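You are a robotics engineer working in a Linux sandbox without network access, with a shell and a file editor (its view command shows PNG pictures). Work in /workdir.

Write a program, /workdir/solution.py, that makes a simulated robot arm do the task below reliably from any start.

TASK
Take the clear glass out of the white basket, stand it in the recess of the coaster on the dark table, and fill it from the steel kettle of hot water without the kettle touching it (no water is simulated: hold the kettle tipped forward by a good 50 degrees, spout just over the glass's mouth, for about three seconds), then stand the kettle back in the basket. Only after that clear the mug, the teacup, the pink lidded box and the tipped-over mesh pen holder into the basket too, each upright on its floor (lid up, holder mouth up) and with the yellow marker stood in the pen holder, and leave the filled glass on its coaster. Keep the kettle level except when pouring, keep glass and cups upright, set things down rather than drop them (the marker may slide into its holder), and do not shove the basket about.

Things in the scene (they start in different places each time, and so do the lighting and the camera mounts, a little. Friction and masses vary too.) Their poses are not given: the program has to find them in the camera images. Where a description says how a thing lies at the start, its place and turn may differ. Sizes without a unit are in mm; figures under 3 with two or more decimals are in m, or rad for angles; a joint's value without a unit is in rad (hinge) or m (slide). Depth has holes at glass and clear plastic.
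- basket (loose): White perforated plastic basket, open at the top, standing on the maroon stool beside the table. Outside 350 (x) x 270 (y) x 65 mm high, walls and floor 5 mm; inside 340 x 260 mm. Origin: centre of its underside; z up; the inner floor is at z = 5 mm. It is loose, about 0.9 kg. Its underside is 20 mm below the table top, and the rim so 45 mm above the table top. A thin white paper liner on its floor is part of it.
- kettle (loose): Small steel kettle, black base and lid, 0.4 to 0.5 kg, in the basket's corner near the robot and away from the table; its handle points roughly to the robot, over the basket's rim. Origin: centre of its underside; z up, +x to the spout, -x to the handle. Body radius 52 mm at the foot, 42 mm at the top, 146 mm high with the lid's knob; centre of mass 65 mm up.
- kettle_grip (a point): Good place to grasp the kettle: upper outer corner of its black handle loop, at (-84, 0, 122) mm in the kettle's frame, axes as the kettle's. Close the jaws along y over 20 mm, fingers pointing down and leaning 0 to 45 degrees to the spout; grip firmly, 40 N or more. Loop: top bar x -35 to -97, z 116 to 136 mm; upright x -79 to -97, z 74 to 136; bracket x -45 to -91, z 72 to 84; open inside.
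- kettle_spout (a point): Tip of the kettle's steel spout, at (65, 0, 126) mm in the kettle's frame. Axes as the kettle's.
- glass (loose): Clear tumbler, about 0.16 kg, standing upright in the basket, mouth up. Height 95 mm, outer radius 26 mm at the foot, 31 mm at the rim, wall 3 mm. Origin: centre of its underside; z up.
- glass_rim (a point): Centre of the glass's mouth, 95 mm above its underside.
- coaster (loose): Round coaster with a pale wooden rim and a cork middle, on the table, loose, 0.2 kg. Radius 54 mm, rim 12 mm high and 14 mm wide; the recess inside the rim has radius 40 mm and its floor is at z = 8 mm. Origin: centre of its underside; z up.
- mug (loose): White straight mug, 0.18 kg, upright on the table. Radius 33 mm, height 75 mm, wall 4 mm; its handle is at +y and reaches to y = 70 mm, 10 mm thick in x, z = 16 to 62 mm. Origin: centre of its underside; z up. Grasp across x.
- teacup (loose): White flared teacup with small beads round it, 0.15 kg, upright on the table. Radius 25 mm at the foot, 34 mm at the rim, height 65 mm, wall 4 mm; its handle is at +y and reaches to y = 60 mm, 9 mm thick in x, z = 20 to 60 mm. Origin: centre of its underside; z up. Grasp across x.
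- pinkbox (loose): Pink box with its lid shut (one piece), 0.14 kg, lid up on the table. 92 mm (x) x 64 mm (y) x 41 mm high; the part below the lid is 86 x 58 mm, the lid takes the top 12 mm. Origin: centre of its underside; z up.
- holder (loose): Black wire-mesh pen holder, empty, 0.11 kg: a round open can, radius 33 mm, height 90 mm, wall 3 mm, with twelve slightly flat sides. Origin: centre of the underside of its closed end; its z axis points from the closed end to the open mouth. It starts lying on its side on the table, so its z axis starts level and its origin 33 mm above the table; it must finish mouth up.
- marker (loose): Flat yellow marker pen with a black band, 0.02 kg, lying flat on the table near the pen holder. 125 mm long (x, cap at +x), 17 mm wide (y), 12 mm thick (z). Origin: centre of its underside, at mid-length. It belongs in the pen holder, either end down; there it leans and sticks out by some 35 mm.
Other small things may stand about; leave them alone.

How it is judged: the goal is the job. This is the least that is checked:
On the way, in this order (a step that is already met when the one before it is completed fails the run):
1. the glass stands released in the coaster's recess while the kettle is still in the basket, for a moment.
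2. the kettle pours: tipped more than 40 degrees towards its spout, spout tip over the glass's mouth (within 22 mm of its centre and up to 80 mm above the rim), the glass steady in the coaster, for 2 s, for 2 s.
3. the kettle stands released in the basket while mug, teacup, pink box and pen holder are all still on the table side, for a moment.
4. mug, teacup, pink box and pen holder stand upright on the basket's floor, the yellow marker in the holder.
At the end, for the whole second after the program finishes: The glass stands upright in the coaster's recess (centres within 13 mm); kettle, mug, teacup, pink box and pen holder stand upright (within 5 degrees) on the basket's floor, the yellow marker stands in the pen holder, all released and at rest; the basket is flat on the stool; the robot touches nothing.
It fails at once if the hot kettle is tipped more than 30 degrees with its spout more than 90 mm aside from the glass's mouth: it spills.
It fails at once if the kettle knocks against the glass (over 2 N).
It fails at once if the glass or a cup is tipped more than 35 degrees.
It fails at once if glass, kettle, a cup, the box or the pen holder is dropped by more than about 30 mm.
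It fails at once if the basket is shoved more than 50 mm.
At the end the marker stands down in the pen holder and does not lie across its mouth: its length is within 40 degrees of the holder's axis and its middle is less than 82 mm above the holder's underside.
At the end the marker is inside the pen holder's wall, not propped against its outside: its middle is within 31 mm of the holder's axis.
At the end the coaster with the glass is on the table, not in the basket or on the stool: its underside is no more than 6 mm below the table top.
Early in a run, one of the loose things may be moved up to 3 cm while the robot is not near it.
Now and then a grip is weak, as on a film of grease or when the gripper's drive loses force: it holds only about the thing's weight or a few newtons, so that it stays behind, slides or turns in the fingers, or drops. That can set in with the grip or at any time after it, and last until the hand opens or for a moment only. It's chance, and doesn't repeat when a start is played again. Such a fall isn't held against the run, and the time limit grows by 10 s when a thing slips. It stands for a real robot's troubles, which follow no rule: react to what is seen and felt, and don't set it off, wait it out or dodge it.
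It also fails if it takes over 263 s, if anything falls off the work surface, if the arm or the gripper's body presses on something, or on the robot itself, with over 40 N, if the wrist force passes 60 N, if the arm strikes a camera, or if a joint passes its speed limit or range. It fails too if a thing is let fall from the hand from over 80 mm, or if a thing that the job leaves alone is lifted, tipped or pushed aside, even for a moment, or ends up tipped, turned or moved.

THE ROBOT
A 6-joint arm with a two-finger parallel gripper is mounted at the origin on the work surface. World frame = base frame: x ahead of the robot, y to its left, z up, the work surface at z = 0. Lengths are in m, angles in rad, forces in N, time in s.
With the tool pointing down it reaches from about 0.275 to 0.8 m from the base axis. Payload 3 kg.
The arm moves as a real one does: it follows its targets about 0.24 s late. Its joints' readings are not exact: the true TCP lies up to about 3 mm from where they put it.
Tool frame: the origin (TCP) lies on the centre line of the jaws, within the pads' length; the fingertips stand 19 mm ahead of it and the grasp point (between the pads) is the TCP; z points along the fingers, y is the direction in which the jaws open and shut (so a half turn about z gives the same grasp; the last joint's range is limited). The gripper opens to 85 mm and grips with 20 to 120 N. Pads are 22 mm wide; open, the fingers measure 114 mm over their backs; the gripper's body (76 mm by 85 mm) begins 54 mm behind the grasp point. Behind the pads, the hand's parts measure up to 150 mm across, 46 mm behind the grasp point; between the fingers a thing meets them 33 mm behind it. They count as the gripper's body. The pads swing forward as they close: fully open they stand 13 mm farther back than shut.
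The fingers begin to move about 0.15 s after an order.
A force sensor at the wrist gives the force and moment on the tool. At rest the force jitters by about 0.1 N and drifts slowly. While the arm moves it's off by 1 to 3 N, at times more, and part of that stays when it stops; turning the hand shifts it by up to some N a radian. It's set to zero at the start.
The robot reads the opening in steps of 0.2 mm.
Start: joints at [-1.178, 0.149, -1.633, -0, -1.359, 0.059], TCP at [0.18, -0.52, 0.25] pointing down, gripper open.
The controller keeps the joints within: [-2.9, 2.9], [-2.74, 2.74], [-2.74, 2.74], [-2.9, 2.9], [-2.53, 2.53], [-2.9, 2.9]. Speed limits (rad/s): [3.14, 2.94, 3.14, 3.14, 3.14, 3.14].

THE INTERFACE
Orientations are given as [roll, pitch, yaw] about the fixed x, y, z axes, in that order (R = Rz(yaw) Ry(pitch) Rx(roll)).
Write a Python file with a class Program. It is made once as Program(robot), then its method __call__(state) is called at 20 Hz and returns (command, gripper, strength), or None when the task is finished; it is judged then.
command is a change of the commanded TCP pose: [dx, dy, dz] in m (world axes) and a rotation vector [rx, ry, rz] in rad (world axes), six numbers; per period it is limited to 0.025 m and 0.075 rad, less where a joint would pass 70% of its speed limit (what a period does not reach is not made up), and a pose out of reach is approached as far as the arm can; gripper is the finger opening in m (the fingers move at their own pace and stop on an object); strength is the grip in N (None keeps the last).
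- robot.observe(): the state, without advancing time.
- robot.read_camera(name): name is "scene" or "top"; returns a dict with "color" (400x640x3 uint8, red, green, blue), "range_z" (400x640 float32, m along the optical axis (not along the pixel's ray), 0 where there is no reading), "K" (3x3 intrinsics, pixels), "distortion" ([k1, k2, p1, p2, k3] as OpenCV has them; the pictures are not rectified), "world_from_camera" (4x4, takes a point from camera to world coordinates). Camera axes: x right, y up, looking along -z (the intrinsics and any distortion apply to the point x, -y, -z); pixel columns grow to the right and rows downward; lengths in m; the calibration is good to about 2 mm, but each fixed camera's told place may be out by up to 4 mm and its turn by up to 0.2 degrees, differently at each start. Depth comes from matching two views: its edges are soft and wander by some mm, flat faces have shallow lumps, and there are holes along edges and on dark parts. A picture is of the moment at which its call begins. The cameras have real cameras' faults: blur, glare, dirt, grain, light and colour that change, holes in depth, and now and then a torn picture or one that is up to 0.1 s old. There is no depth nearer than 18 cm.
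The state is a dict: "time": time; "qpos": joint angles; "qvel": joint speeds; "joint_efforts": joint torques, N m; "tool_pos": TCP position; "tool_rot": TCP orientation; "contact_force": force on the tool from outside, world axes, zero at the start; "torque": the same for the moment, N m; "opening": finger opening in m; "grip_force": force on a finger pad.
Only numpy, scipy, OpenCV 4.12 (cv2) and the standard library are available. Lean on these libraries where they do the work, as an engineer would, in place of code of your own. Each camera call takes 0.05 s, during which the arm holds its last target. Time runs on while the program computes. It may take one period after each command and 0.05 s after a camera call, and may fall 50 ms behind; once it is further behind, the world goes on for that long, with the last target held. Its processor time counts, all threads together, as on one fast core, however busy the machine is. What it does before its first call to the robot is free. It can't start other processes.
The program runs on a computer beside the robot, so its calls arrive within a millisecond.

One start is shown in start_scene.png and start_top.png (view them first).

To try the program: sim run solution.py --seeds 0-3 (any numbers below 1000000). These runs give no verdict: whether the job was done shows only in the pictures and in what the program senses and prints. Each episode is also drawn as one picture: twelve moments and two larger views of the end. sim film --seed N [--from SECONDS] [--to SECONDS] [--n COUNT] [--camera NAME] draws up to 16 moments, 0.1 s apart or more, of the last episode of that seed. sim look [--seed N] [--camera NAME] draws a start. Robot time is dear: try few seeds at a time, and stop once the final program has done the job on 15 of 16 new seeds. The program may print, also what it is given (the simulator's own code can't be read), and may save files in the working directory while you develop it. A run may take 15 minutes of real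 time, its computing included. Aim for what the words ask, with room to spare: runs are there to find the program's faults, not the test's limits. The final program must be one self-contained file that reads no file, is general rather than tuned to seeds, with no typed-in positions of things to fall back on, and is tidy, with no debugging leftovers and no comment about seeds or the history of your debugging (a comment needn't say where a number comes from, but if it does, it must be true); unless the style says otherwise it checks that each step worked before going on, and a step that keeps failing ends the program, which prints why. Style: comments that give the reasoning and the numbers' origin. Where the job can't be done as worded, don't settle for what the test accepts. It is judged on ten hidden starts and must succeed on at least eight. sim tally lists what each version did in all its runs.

View /workdir/start_scene.png

View /workdir/start_top.png

```bash
cd /workdir; ls -la; sim --help; nproc; python3 -c "import numpy,scipy,cv2;print(numpy.__version__,scipy.__version__,cv2.__version__)"; python3 -V; pip list 2>/dev/null
```

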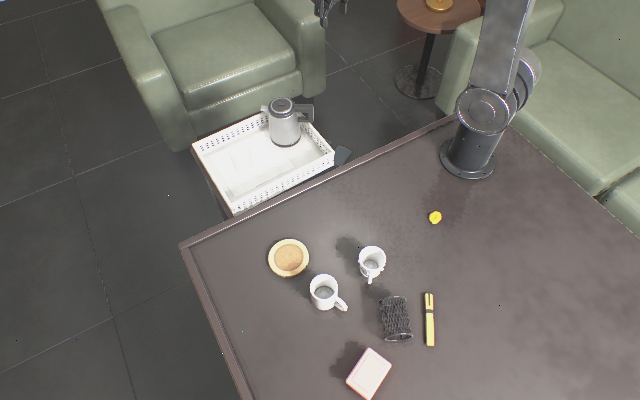

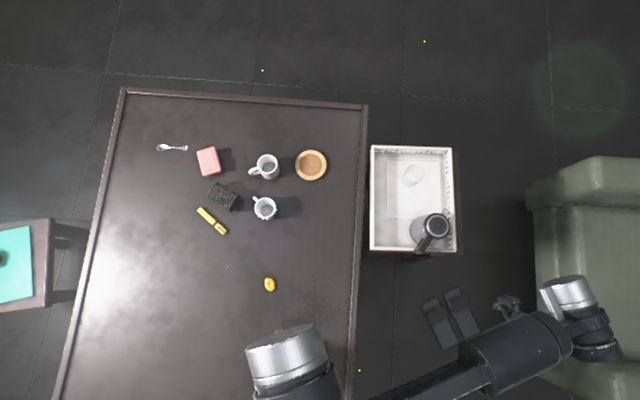

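```text
total 568
drwxr-xr-x  3 agent agent   4096 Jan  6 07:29 .
drwxr-xr-x 23 root  root    4096 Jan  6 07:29 ..
drwxr-xr-x  2 agent agent   4096 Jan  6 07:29 pics
-rw-r--r--  1 agent agent 311889 Jan  1  1970 start_scene.png
-rw-r--r--  1 agent agent 253170 Jan  1  1970 start_top.png
usage: sim [-h] {run,look,film,tally} ...

positional arguments:
  {run,look,film,tally}

options:
  -h, --help            show this help message and exit
4
2.3.5 1.16.1 4.12.0
Python 3.13.15
```

```bash
cd /workdir; for c in run look film tally; do sim $c --help; done; ls pics; sim tally
cat > cap.py <<'E'
import numpy as np, pickle, time, os
class Program:
    def __init__(s, robot):
        s.r=robot
    def __call__(s, st):
        d={'st':st,'top':[s.r.read_camera('top') for _ in range(6)],'scene':[s.r.read_camera('scene') for _ in range(6)]}
        os.makedirs('data',exist_ok=True)
        n=len(os.listdir('data'))
        pickle.dump(d,open('data/c%d_%d.pkl'%(n,int(abs(d['top'][0]['world_from_camera'][0,3])*1e6)),'wb'))
        print(st)
        for c in ('top','scene'):
            print({k:v for k,v in d[c][0].items() if k not in('color','range_z')})
        return None
E
time sim run cap.py --seeds 0-1; ls data pics
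```

```text
usage: sim run [-h] [--seeds SEEDS] [--film] program

positional arguments:
  program

options:
  -h, --help     show this help message and exit
  --seeds SEEDS
  --film
usage: sim look [-h] [--seed SEED] [--camera CAMERA]

options:
  -h, --help       show this help message and exit
  --seed SEED
  --camera CAMERA
usage: sim film [-h] [--seed SEED] [--from START] [--to STOP] [--n N]
                [--camera CAMERA]

options:
  -h, --help       show this help message and exit
  --seed SEED
  --from START
  --to STOP
  --n N
  --camera CAMERA
usage: sim tally [-h] [program]

positional arguments:
  program

options:
  -h, --help  show this help message and exit
no runs yet
seed 0: ran (1.9 s)
  peaks (forces smoothed over 0.04 s; joint_speed as a share of its limit): {'wrist_N': 0.02, 'joint_speed': 0.0}
  printed:
    {'time': 0.0, 'qpos': array([-1.17811136e+00,  1.49601267e-01, -1.63352116e+00,  8.55091343e-05,
           -1.35949741e+00,  5.88696045e-02]), 'qvel': array([ 1.31462340e-03, -8.25839155e-04, -2.30687971e-03, -1.13121024e-03,
           -2.94519133e-03,  7.28656194e-05]), 'joint_efforts': array([ 2.94554706e-03, -2.53728489e+01,  2.01291622e+01, -7.05354379e-01,
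           -1.74120987e-02,  1.48416295e-03]), 'tool_pos': array([ 0.18014748, -0.51943004,  0.24976365]), 'tool_rot': array([-3.14156964e+00,  1.03032564e-03, -1.23699893e+00]), 'contact_force': array([0., 0., 0.]), 'torque': array([-5.52219467e-05, -7.76990432e-04,  4.70009593e-04]), 'grip_force': 0.0, 'opening': 0.085306}
    {'K': array([[356.42222222,   0.        , 319.5       ],
           [  0.        , 356.42222222, 199.5       ],
           [  0.        ,   0.        ,   1.        ]]), 'distortion': array([-0.05,  0.06,  0.  ,  0.  ,  0.  ]), 'world_from_camera': array([[-0.02478509,  0.97919339, -0.20141004,  0.26278421],
           [-0.99969066, -0.02469417,  0.00296441, -0.036385  ],
           [-0.00207092,  0.20142121,  0.97950253,  1.19938512],
           [ 0.        ,  0.        ,  0.        ,  1.        ]])}
    {'K': array([[385.01666667,   0.        , 322.54444444],
           [  0.        , 385.13333333, 201.27222222],
           [  0.        ,   0.        ,   1.        ]]), 'distortion': array([ 5.900e-03, -4.444e-02, -1.500e-04, -7.000e-05,  3.001e-02]), 'world_from_camera': array([[-0.88408516, -0.40401088,  0.23488006,  0.72753317],
           [ 0.46728883, -0.77057012,  0.43343148,  0.43460544],
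           [ 0.00588053,  0.49294716,  0.87003937,  0.99224462],
           [ 0.        ,  0.        ,  0.        ,  1.        ]])}
seed 1: ran (1.9 s)
  peaks (forces smoothed over 0.04 s; joint_speed as a share of its limit): {'wrist_N': 0.02, 'joint_speed': 0.0}
  printed:
    {'time': 0.0, 'qpos': array([-1.17809715e+00,  1.49614290e-01, -1.63354098e+00,  7.13641147e-05,
           -1.35949339e+00,  5.89071921e-02]), 'qvel': array([-0.00048194,  0.00044061, -0.0019237 , -0.00015808,  0.00205408,
            0.00233971]), 'joint_efforts': array([ 3.75919240e-03, -2.53777690e+01,  2.01310193e+01, -7.04797171e-01,
           -1.32659431e-02,  3.47737151e-03]), 'tool_pos': array([ 0.18014831, -0.51942249,  0.24974743]), 'tool_rot': array([-3.14158518e+00,  1.05828896e-03, -1.23701934e+00]), 'contact_force': array([0., 0., 0.]), 'torque': array([0.00900576, 0.00600349, 0.00339347]), 'grip_force': 0.0, 'opening': 0.085306}
    {'K': array([[356.42222222,   0.        , 319.5       ],
           [  0.        , 356.42222222, 199.5       ],
           [  0.        ,   0.        ,   1.        ]]), 'distortion': array([-0.05,  0.06,  0.  ,  0.  ,  0.  ]), 'world_from_camera': array([[-4.08710872e-02,  9.77031418e-01, -2.09139096e-01,
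             2.47751741e-01],
           [-9.99131115e-01, -4.16736205e-02,  5.69660655e-04,
            -2.65674212e-02],
           [-8.15900699e-03,  2.08980661e-01,  9.77885737e-01,
             1.22203251e+00],
           [ 0.00000000e+00,  0.00000000e+00,  0.00000000e+00,
             1.00000000e+00]])}
    {'K': array([[385.01666667,   0.        , 322.54444444],
           [  0.        , 385.13333333, 201.27222222],
           [  0.        ,   0.        ,   1.        ]]), 'distortion': array([ 5.900e-03, -4.444e-02, -1.500e-04, -7.000e-05,  3.001e-02]), 'world_from_camera': array([[-0.86679292, -0.4342046 ,  0.24522726,  0.72946136],
           [ 0.49865582, -0.75819653,  0.42009569,  0.41260748],
           [ 0.00352298,  0.48641997,  0.87371804,  0.95578547],
           [ 0.        ,  0.        ,  0.        ,  1.        ]])}
2 run
data:
c0_262784.pkl
c1_247751.pkl

pics:

real	0m14.368s
user	0m0.047s
sys	0m0.023s
```

```bash
cd /workdir; sed -i '/print(/d;/for c in/d' cap.py; time sim run cap.py --seeds 2-15 | tail -3; ls data pics . ; 
cat > v.py <<'E'
import pickle,glob,numpy as np,cv2
fs=sorted(glob.glob('data/c*.pkl'),key=lambda f:int(f.split('/c')[1].split('_')[0]))
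D=[pickle.load(open(f,'rb')) for f in fs]
if __name__=='__main__':
  for cam,sl in(('top',np.s_[60:330,100:520]),('scene',np.s_[70:400,130:550])):
    ims=[d[cam][0]['color'][sl][...,::-1] for d in D[:16]]
    cv2.imwrite('pics/all_%s.png'%cam,np.vstack([np.hstack(ims[i:i+4]) for i in range(0,16,4)]))
E
python3 v.py
```

View /workdir/pics/all_top.png

View /workdir/pics/all_scene.png

```text
seed 15: ran (1.9 s)
  peaks (forces smoothed over 0.04 s; joint_speed as a share of its limit): {'wrist_N': 0.02, 'joint_speed': 0.0}
14 run
.:
cap.py
data
pics
start_scene.png
start_top.png

data:
c0_262784.pkl
c10_283368.pkl
c11_267355.pkl
c12_254765.pkl
c13_281029.pkl
c14_278161.pkl
c15_253034.pkl
c1_247751.pkl
c2_248397.pkl
c3_257427.pkl
c4_270690.pkl
c5_256666.pkl
c6_284717.pkl
c7_245050.pkl
c8_278710.pkl
c9_255813.pkl

pics:

real	1m12.429s
user	0m0.065s
sys	0m0.001s
```

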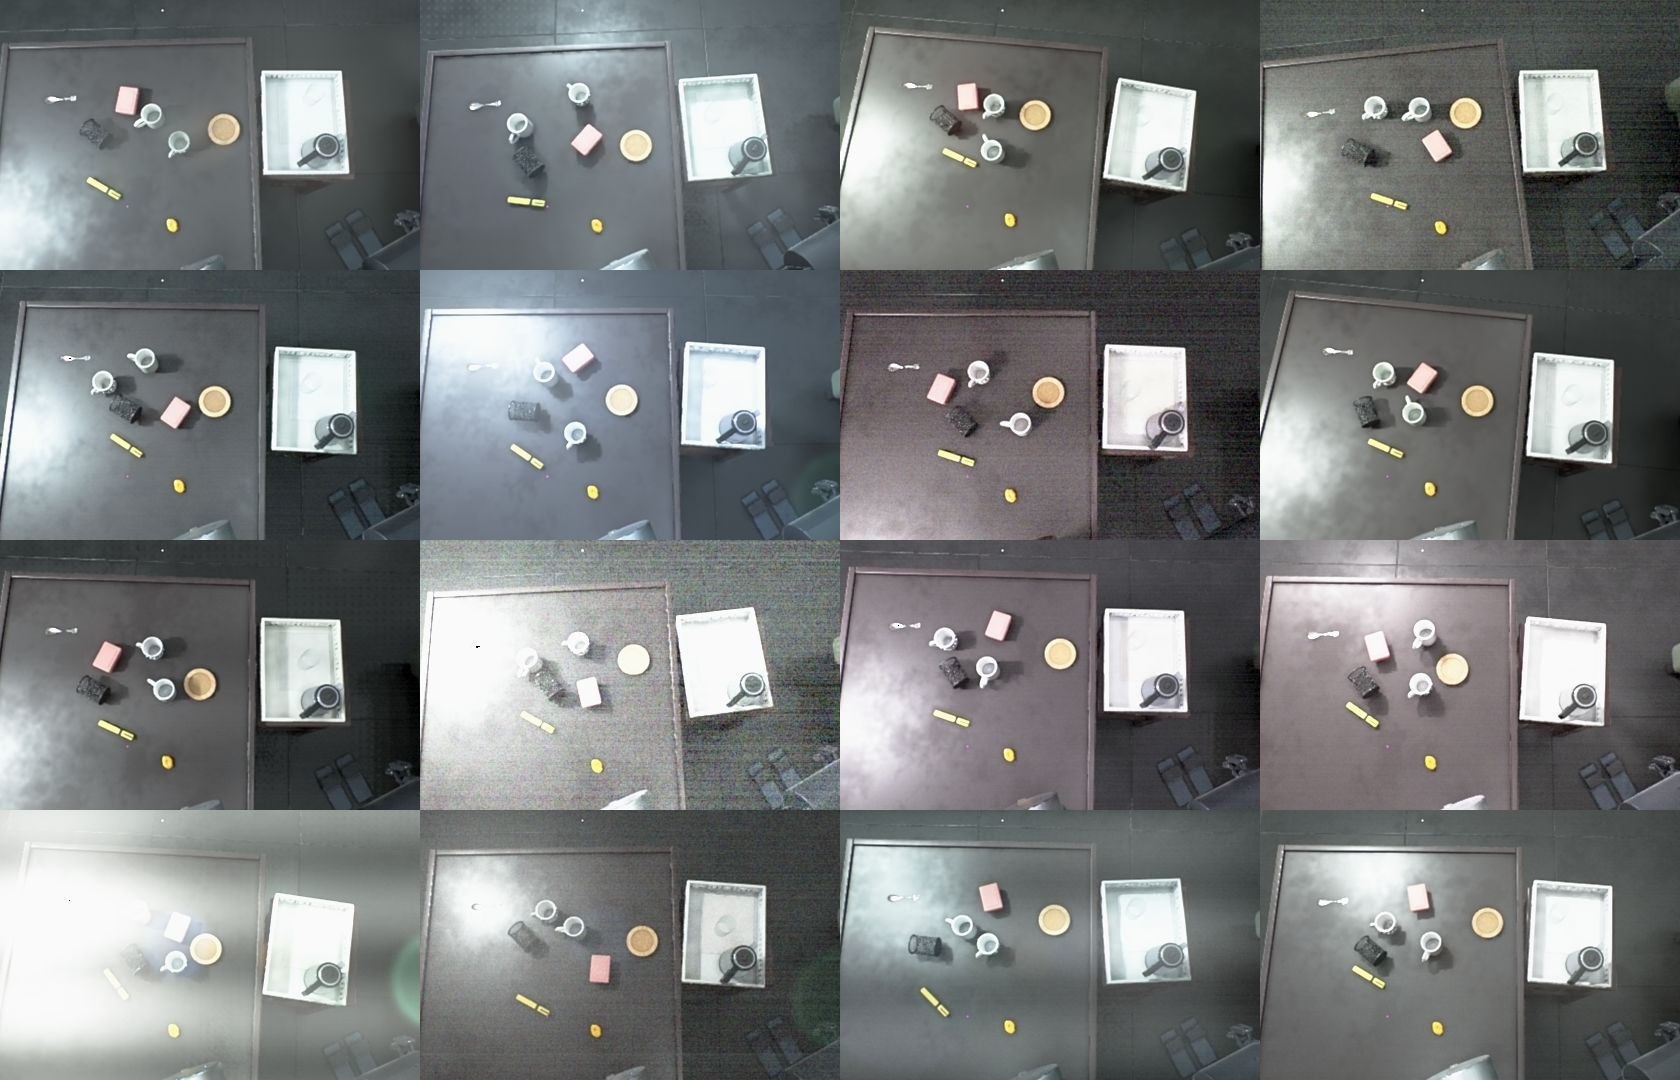

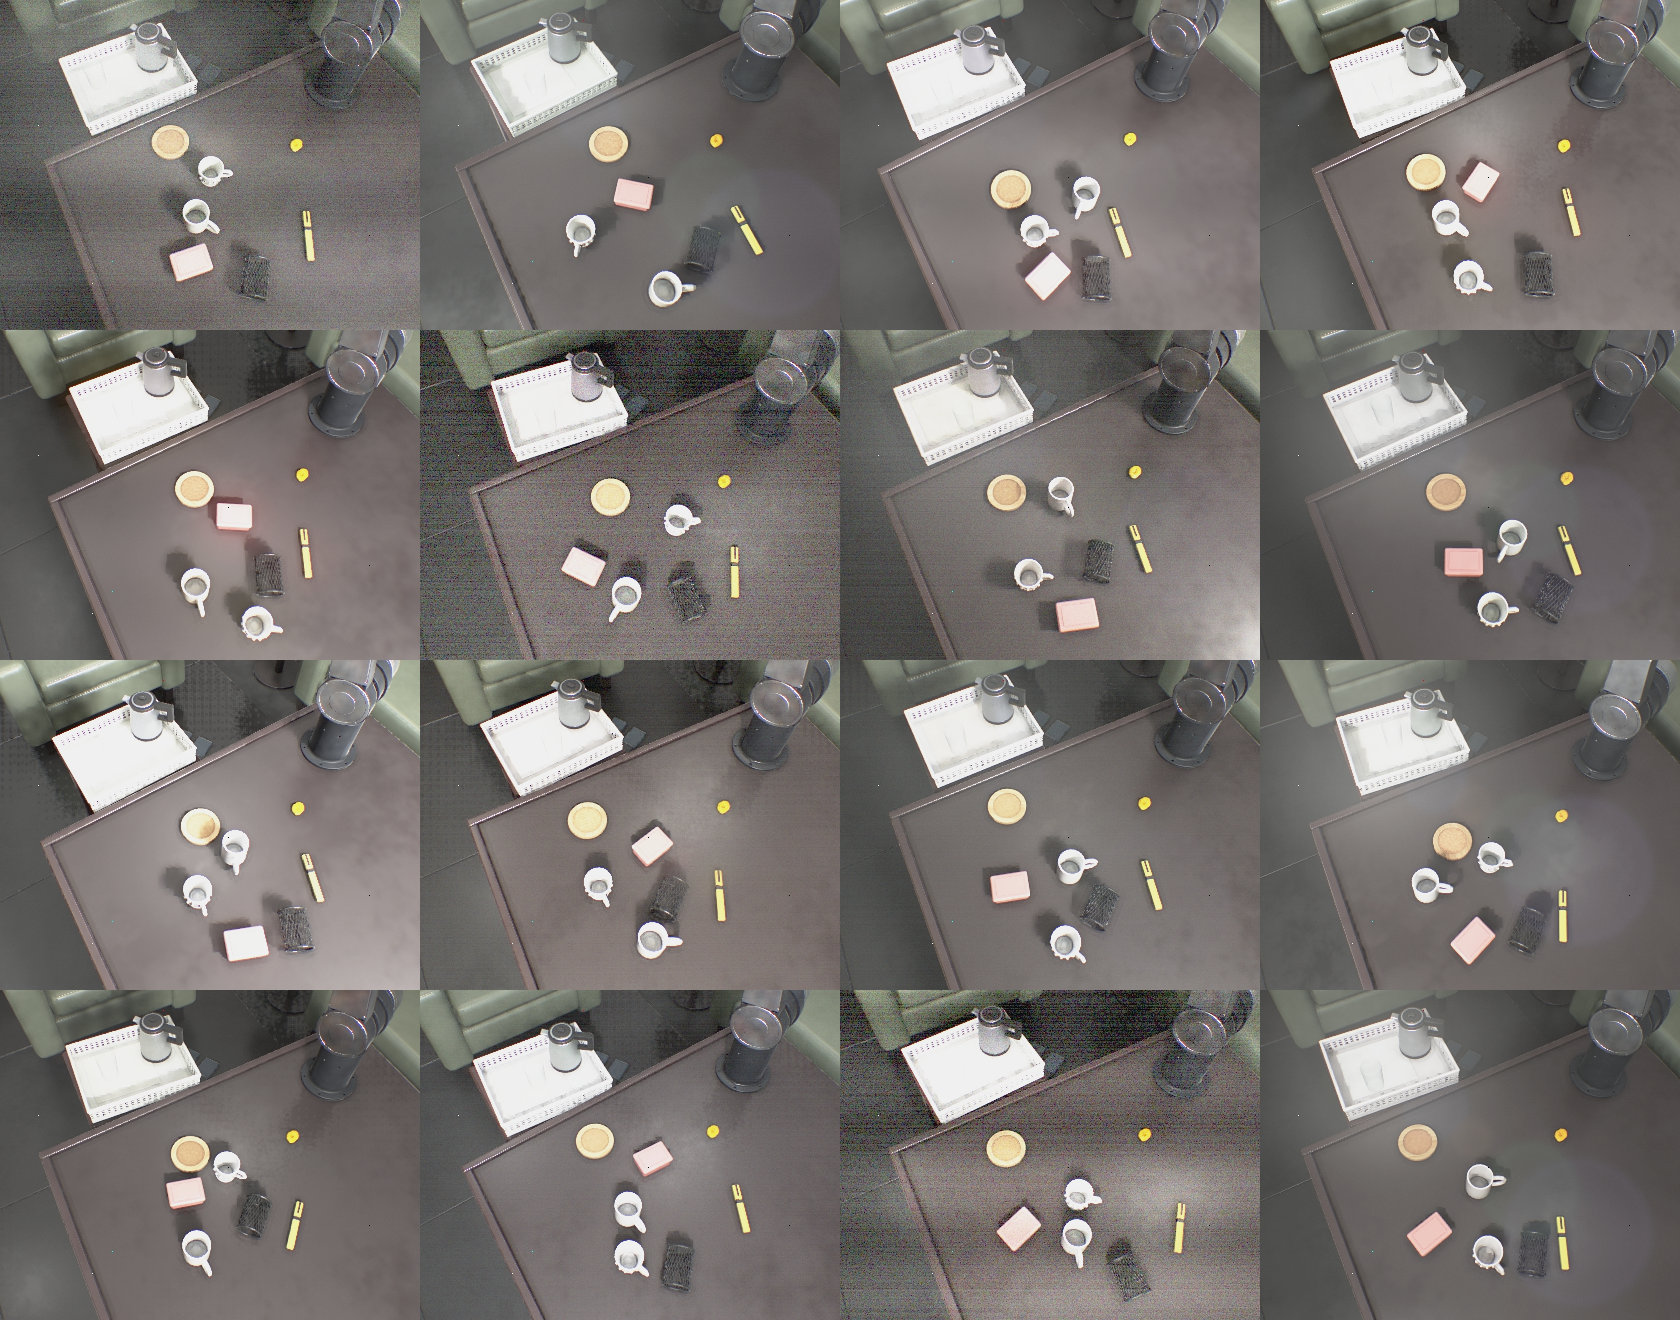

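```bash
cd /workdir; cat > v2.py <<'E'
from v import *
import sys
def cloud(fr):
    K=fr['K'];u,v=np.meshgrid(np.arange(640.),np.arange(400.))
    n=cv2.undistortPoints(np.stack([u,v],-1).reshape(-1,1,2),K,fr['distortion']).reshape(400,640,2)
    z=fr['range_z'];P=np.dstack([n[...,0]*z,-n[...,1]*z,-z]);T=fr['world_from_camera']
    return P@T[:3,:3].T+T[:3,3]
def hm(fr):
    P=cloud(fr);im=cv2.applyColorMap(np.clip((P[...,2]+.03)/.17*255,0,255).astype('u1'),cv2.COLORMAP_TURBO);im[fr['range_z']==0]=255;return im
if __name__=='__main__':
  rows=[]
  for i in map(int,sys.argv[1:]):
    d=D[i]
    a=cv2.resize(hm(d['top'][0])[100:300,150:490],None,fx=2.4,fy=2.4,interpolation=0)
    b=cv2.resize(hm(d['scene'][0])[80:400,170:500],None,fx=1.5,fy=1.5,interpolation=0)
    c=cv2.resize(hm(d['scene'][1])[80:400,170:500],None,fx=1.5,fy=1.5,interpolation=0)
    rows.append(np.hstack([a,b,c]))
  cv2.imwrite('pics/d.png',np.vstack(rows))
E
python3 v2.py 0 9 12
```

View /workdir/pics/d.png

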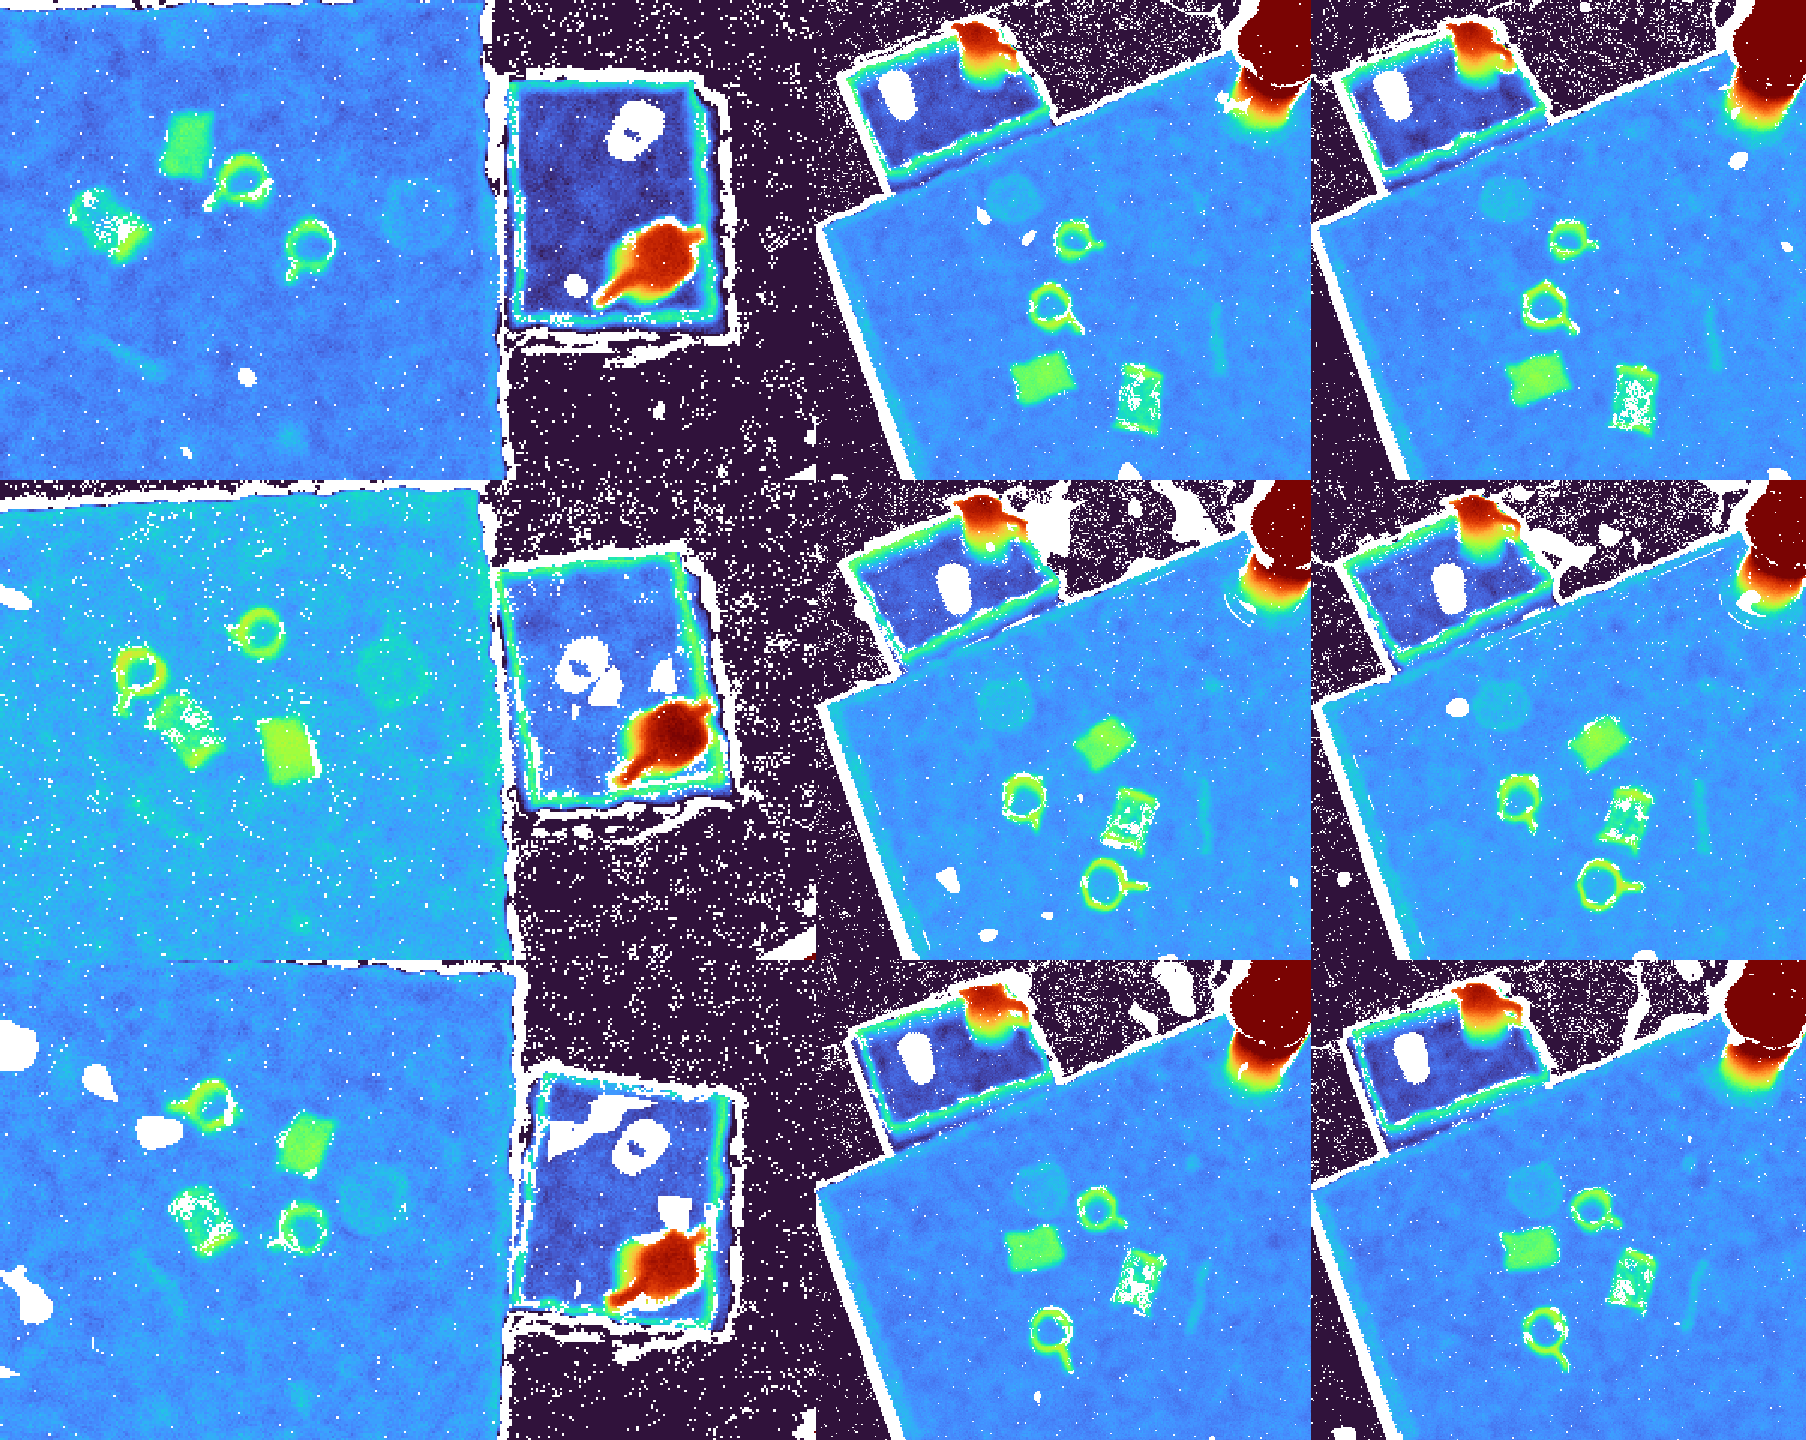

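```bash
cd /workdir; cat > v3.py <<'E'
from v2 import *
import warnings;warnings.simplefilter('ignore')
def avg(frs):
    z=np.stack([f['range_z'] for f in frs]);z[z==0]=np.nan
    f=dict(frs[0]);f['range_z']=np.nan_to_num(np.nanmedian(z,0));f['color']=np.mean([g['color'] for g in frs],0).astype('u1');return f
if __name__=='__main__':
  rows=[]
  for i in map(int,sys.argv[1:]):
    d=D[i];t=avg(d['top']);s=avg(d['scene'])
    R=lambda im,k,ip=0:cv2.resize(im,None,fx=k,fy=k,interpolation=ip)
    rows.append(np.hstack([R(hm(t)[120:290,170:470],3),R(t['color'][120:290,170:470,::-1],3,2)]))
    rows.append(np.hstack([R(hm(s)[80:400,170:470],3),R(s['color'][80:400,170:470,::-1],3,2)]))
  cv2.imwrite('pics/d.png',np.vstack(rows))
E
python3 v3.py 9; cp pics/d.png pics/d2.png; python3 v3.py 7
```

View /workdir/pics/d.png

View /workdir/pics/d2.png

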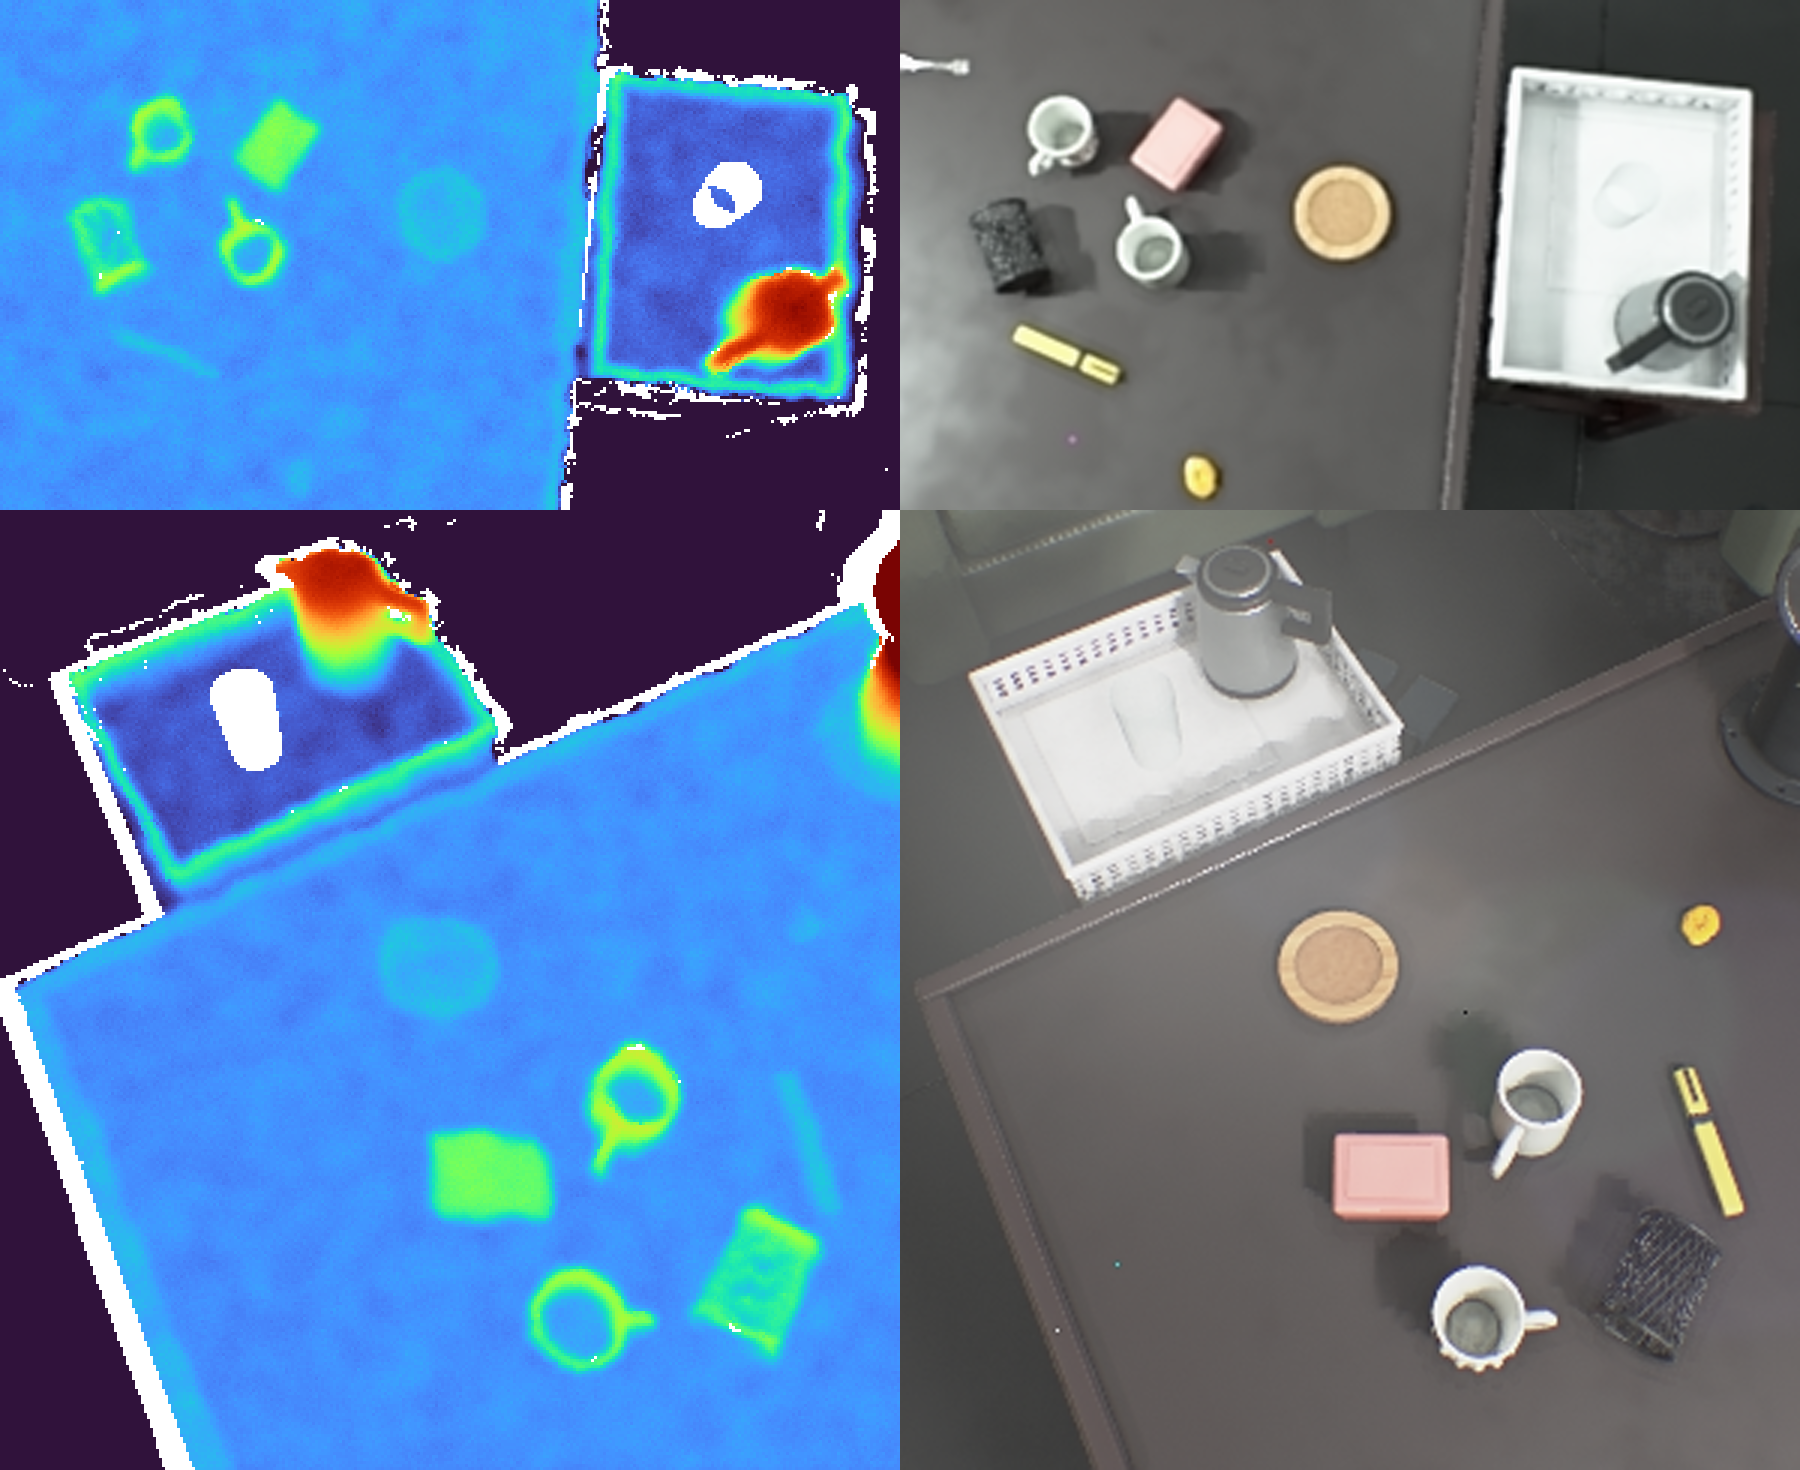

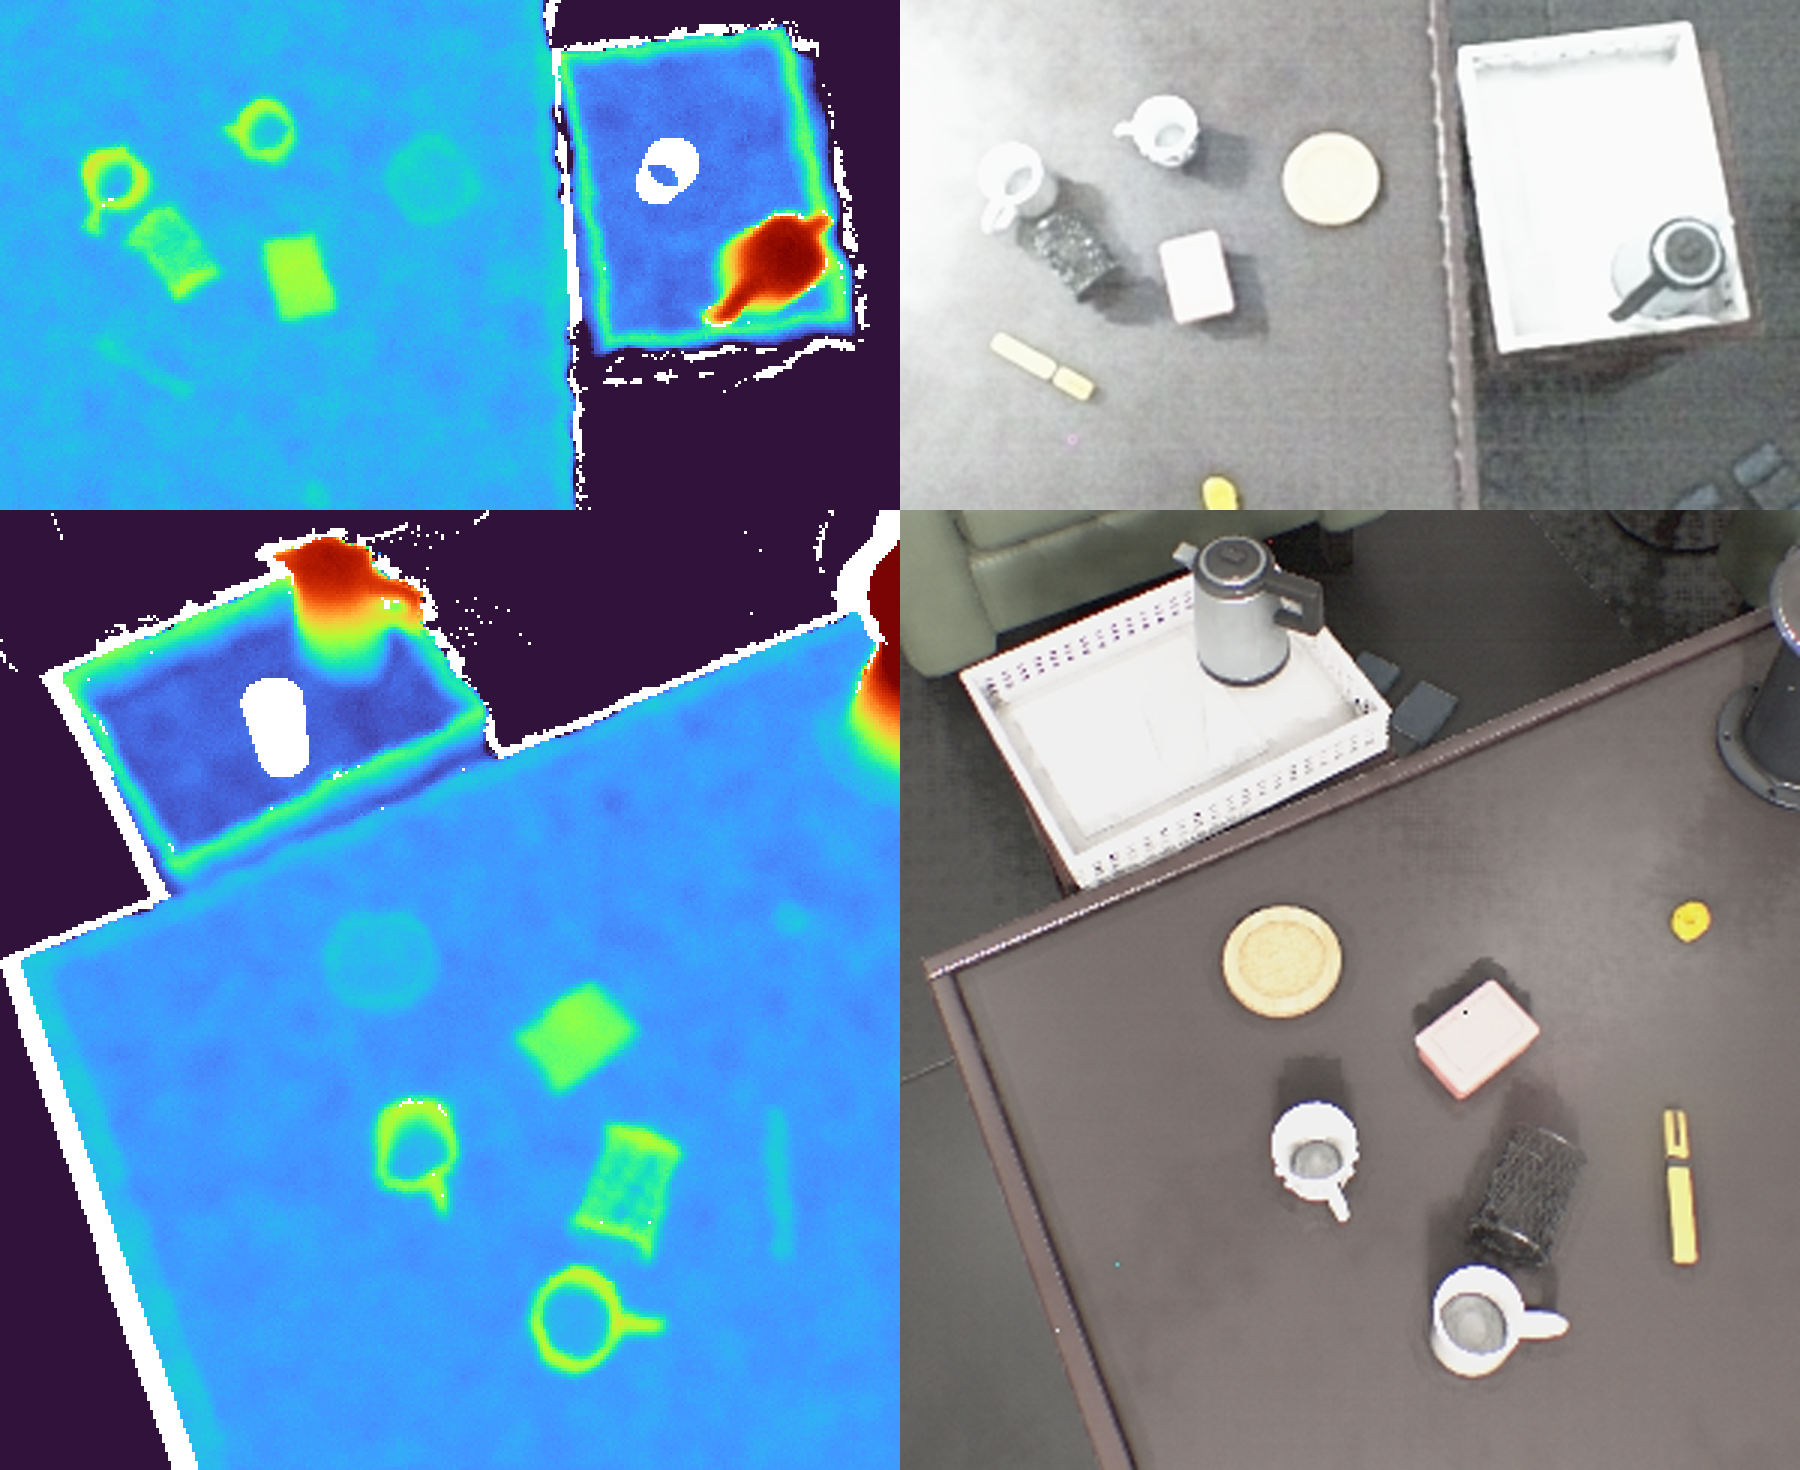

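```bash
cd /workdir; cat > ex.py <<'E'
import numpy as np, pickle
from scipy.spatial.transform import Rotation as Ro
def down(yaw,tilt=0): return Ro.from_euler('ZYX',[yaw,-tilt,np.pi])
class Program:
    def __init__(s, robot):
        s.r=robot; s.g=s.main(); s.log=[]; s.op=.085; s.tag=''; s.im={}
    def __call__(s, st):
        s.st=st
        try: c=next(s.g)
        except StopIteration:
            pickle.dump((s.log,s.im),open('ex.pkl','wb')); return None
        s.log.append(dict(st,cp=s.p.copy(),cR=s.R.as_matrix(),op=s.op,tag=s.tag))
        return c,s.op,40
    def to(s,p,R):
        c=np.r_[p-s.p,(R*s.R.inv()).as_rotvec()]; s.p=np.array(p);s.R=R; return c
    def mv(s,p,R,v=.3,w=.9):
        p0,R0=s.p.copy(),s.R; d=np.array(p)-p0; r=(R*R0.inv()).as_rotvec()
        n=int(max(np.linalg.norm(d)/v,np.linalg.norm(r)/w,.3)*1.57*20)
        for i in range(1,n+1):
            u=.5-.5*np.cos(np.pi*i/n); yield s.to(p0+u*d,Ro.from_rotvec(u*r)*R0)
        yield from s.wait(.8)
    def wait(s,t):
        for i in range(int(t*20)): yield np.zeros(6)
    def snap(s,n): s.im[n]=dict(st=s.st,**{c:[s.r.read_camera(c) for _ in range(4)] for c in('top','scene')})
    def main(s):
        s.p=s.st['tool_pos'].copy(); s.R=Ro.from_euler('xyz',s.st['tool_rot'])
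        yield from s.mv([.45,-.35,.28],down(-.7,.6))
        yield from s.mv([.55,-.1,.22],down(1.2,.7)); s.snap('a')
        yield from s.mv([.5,.15,.22],down(.5,-.7)); s.snap('b')
        yield from s.mv([.62,0,.3],down(-1.3,0))
        yield from s.mv([.3,-.13,.06],down(-.4,0)); s.snap('c')
        for op,t in((.085,0),(.066,0),(.04,0),(.0,0),(.04,-.7)):
            s.op=op; s.tag='mv'
            yield from s.mv([.33,-.13,.04],down(-.4,t))
            f0=s.st['contact_force'].copy(); s.tag='touch%g_%g'%(op,t)
            while s.st['contact_force'][2]-f0[2]<3 and s.p[2]>-.003:
                yield s.to(s.p-[0,0,.0007],s.R)
            print(op,t,s.st['opening'],s.st['tool_pos'],s.p,s.st['contact_force']-f0)
            yield from s.wait(.2)
            print('   ',s.st['tool_pos'],s.st['contact_force']-f0)
            s.tag='up'
            yield from s.mv([.33,-.13,.04],down(-.4,t))
E
time sim run ex.py --seeds 0; ls pics .
```

```text
seed 0: stopped at 25.92 s: the force at the wrist passed 60 N (25.92 s)
  peaks (forces smoothed over 0.04 s; joint_speed as a share of its limit): {'wrist_N': 61.26, 'joint_speed': 0.38}
  printed:
    0.085 0 0.08492 [ 0.33017513 -0.13010408  0.01592374] [ 0.33  -0.13   0.012] [-1.47329446  0.46883932 14.02942297]
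        [ 0.33030319 -0.13021082  0.01461767] [-4.32187432  1.40027874 46.44705049]
    0.066 0 0.066006 [ 0.3302153  -0.1304923   0.02258231] [ 0.33   -0.13    0.0183] [-3.08471387  0.50671145 34.97859473]
seed 0 drawn, picture: /workdir/pics/film_17_0.png
1 run
.:
cap.py
data
ex.py
pics
start_scene.png
start_top.png
v.py
v2.py
v3.py

pics:
all_scene.png
all_top.png
d.png
d2.png
film_17_0.png

real	1m6.393s
user	0m0.060s
sys	0m0.026s
```

```bash
cd /workdir; python3 - <<'E'
s=open('ex.py').read()
s=s.replace("-.13,","-.06,").replace("[.33,-.06,.04]","[.33,-.06,.028]").replace(".0007",".0003")
s=s.replace("""            yield from s.wait(.2)
            print('   ',s.st['tool_pos'],s.st['contact_force']-f0)
""","""            yield s.to(s.st['tool_pos']+[0,0,.002],s.R)
            pickle.dump((s.log,s.im),open('ex.pkl','wb'))
""").replace("((.085,0),(.066,0),(.04,0),(.0,0),(.04,-.7))","((.085,0),(.04,0),(.0,0),(.04,-.7))")
open('ex.py','w').write(s)
E
time sim run ex.py --seeds 0
```

View /workdir/pics/film_17_0.png

```text
seed 0: ran (40.0 s)
  peaks (forces smoothed over 0.04 s; joint_speed as a share of its limit): {'wrist_N': 32.14, 'joint_speed': 0.38}
  printed:
    0.085 0 0.08492 [ 0.33008638 -0.05999574  0.00683657] [ 0.33   -0.06    0.0049] [-1.16072922  0.88057228  7.22524032]
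    0.04 0 0.039951 [ 0.33029874 -0.06035023  0.01819296] [ 0.33  -0.06   0.016] [-1.74578295  1.5331349  15.44747125]
    0.0 0 0.0 [ 0.33061633 -0.06005719  0.0196008 ] [ 0.33   -0.06    0.0172] [-2.37246843  1.65079772 23.7338268 ]
    0.04 -0.7 0.039951 [ 0.33003479 -0.06020651  0.01860788] [ 0.33   -0.06    0.0166] [ 0.61945225 -0.16389208  3.37165775]
seed 0 drawn, picture: /workdir/pics/film_18_0.png
1 run

real	1m15.615s
user	0m0.052s
sys	0m0.020s
```

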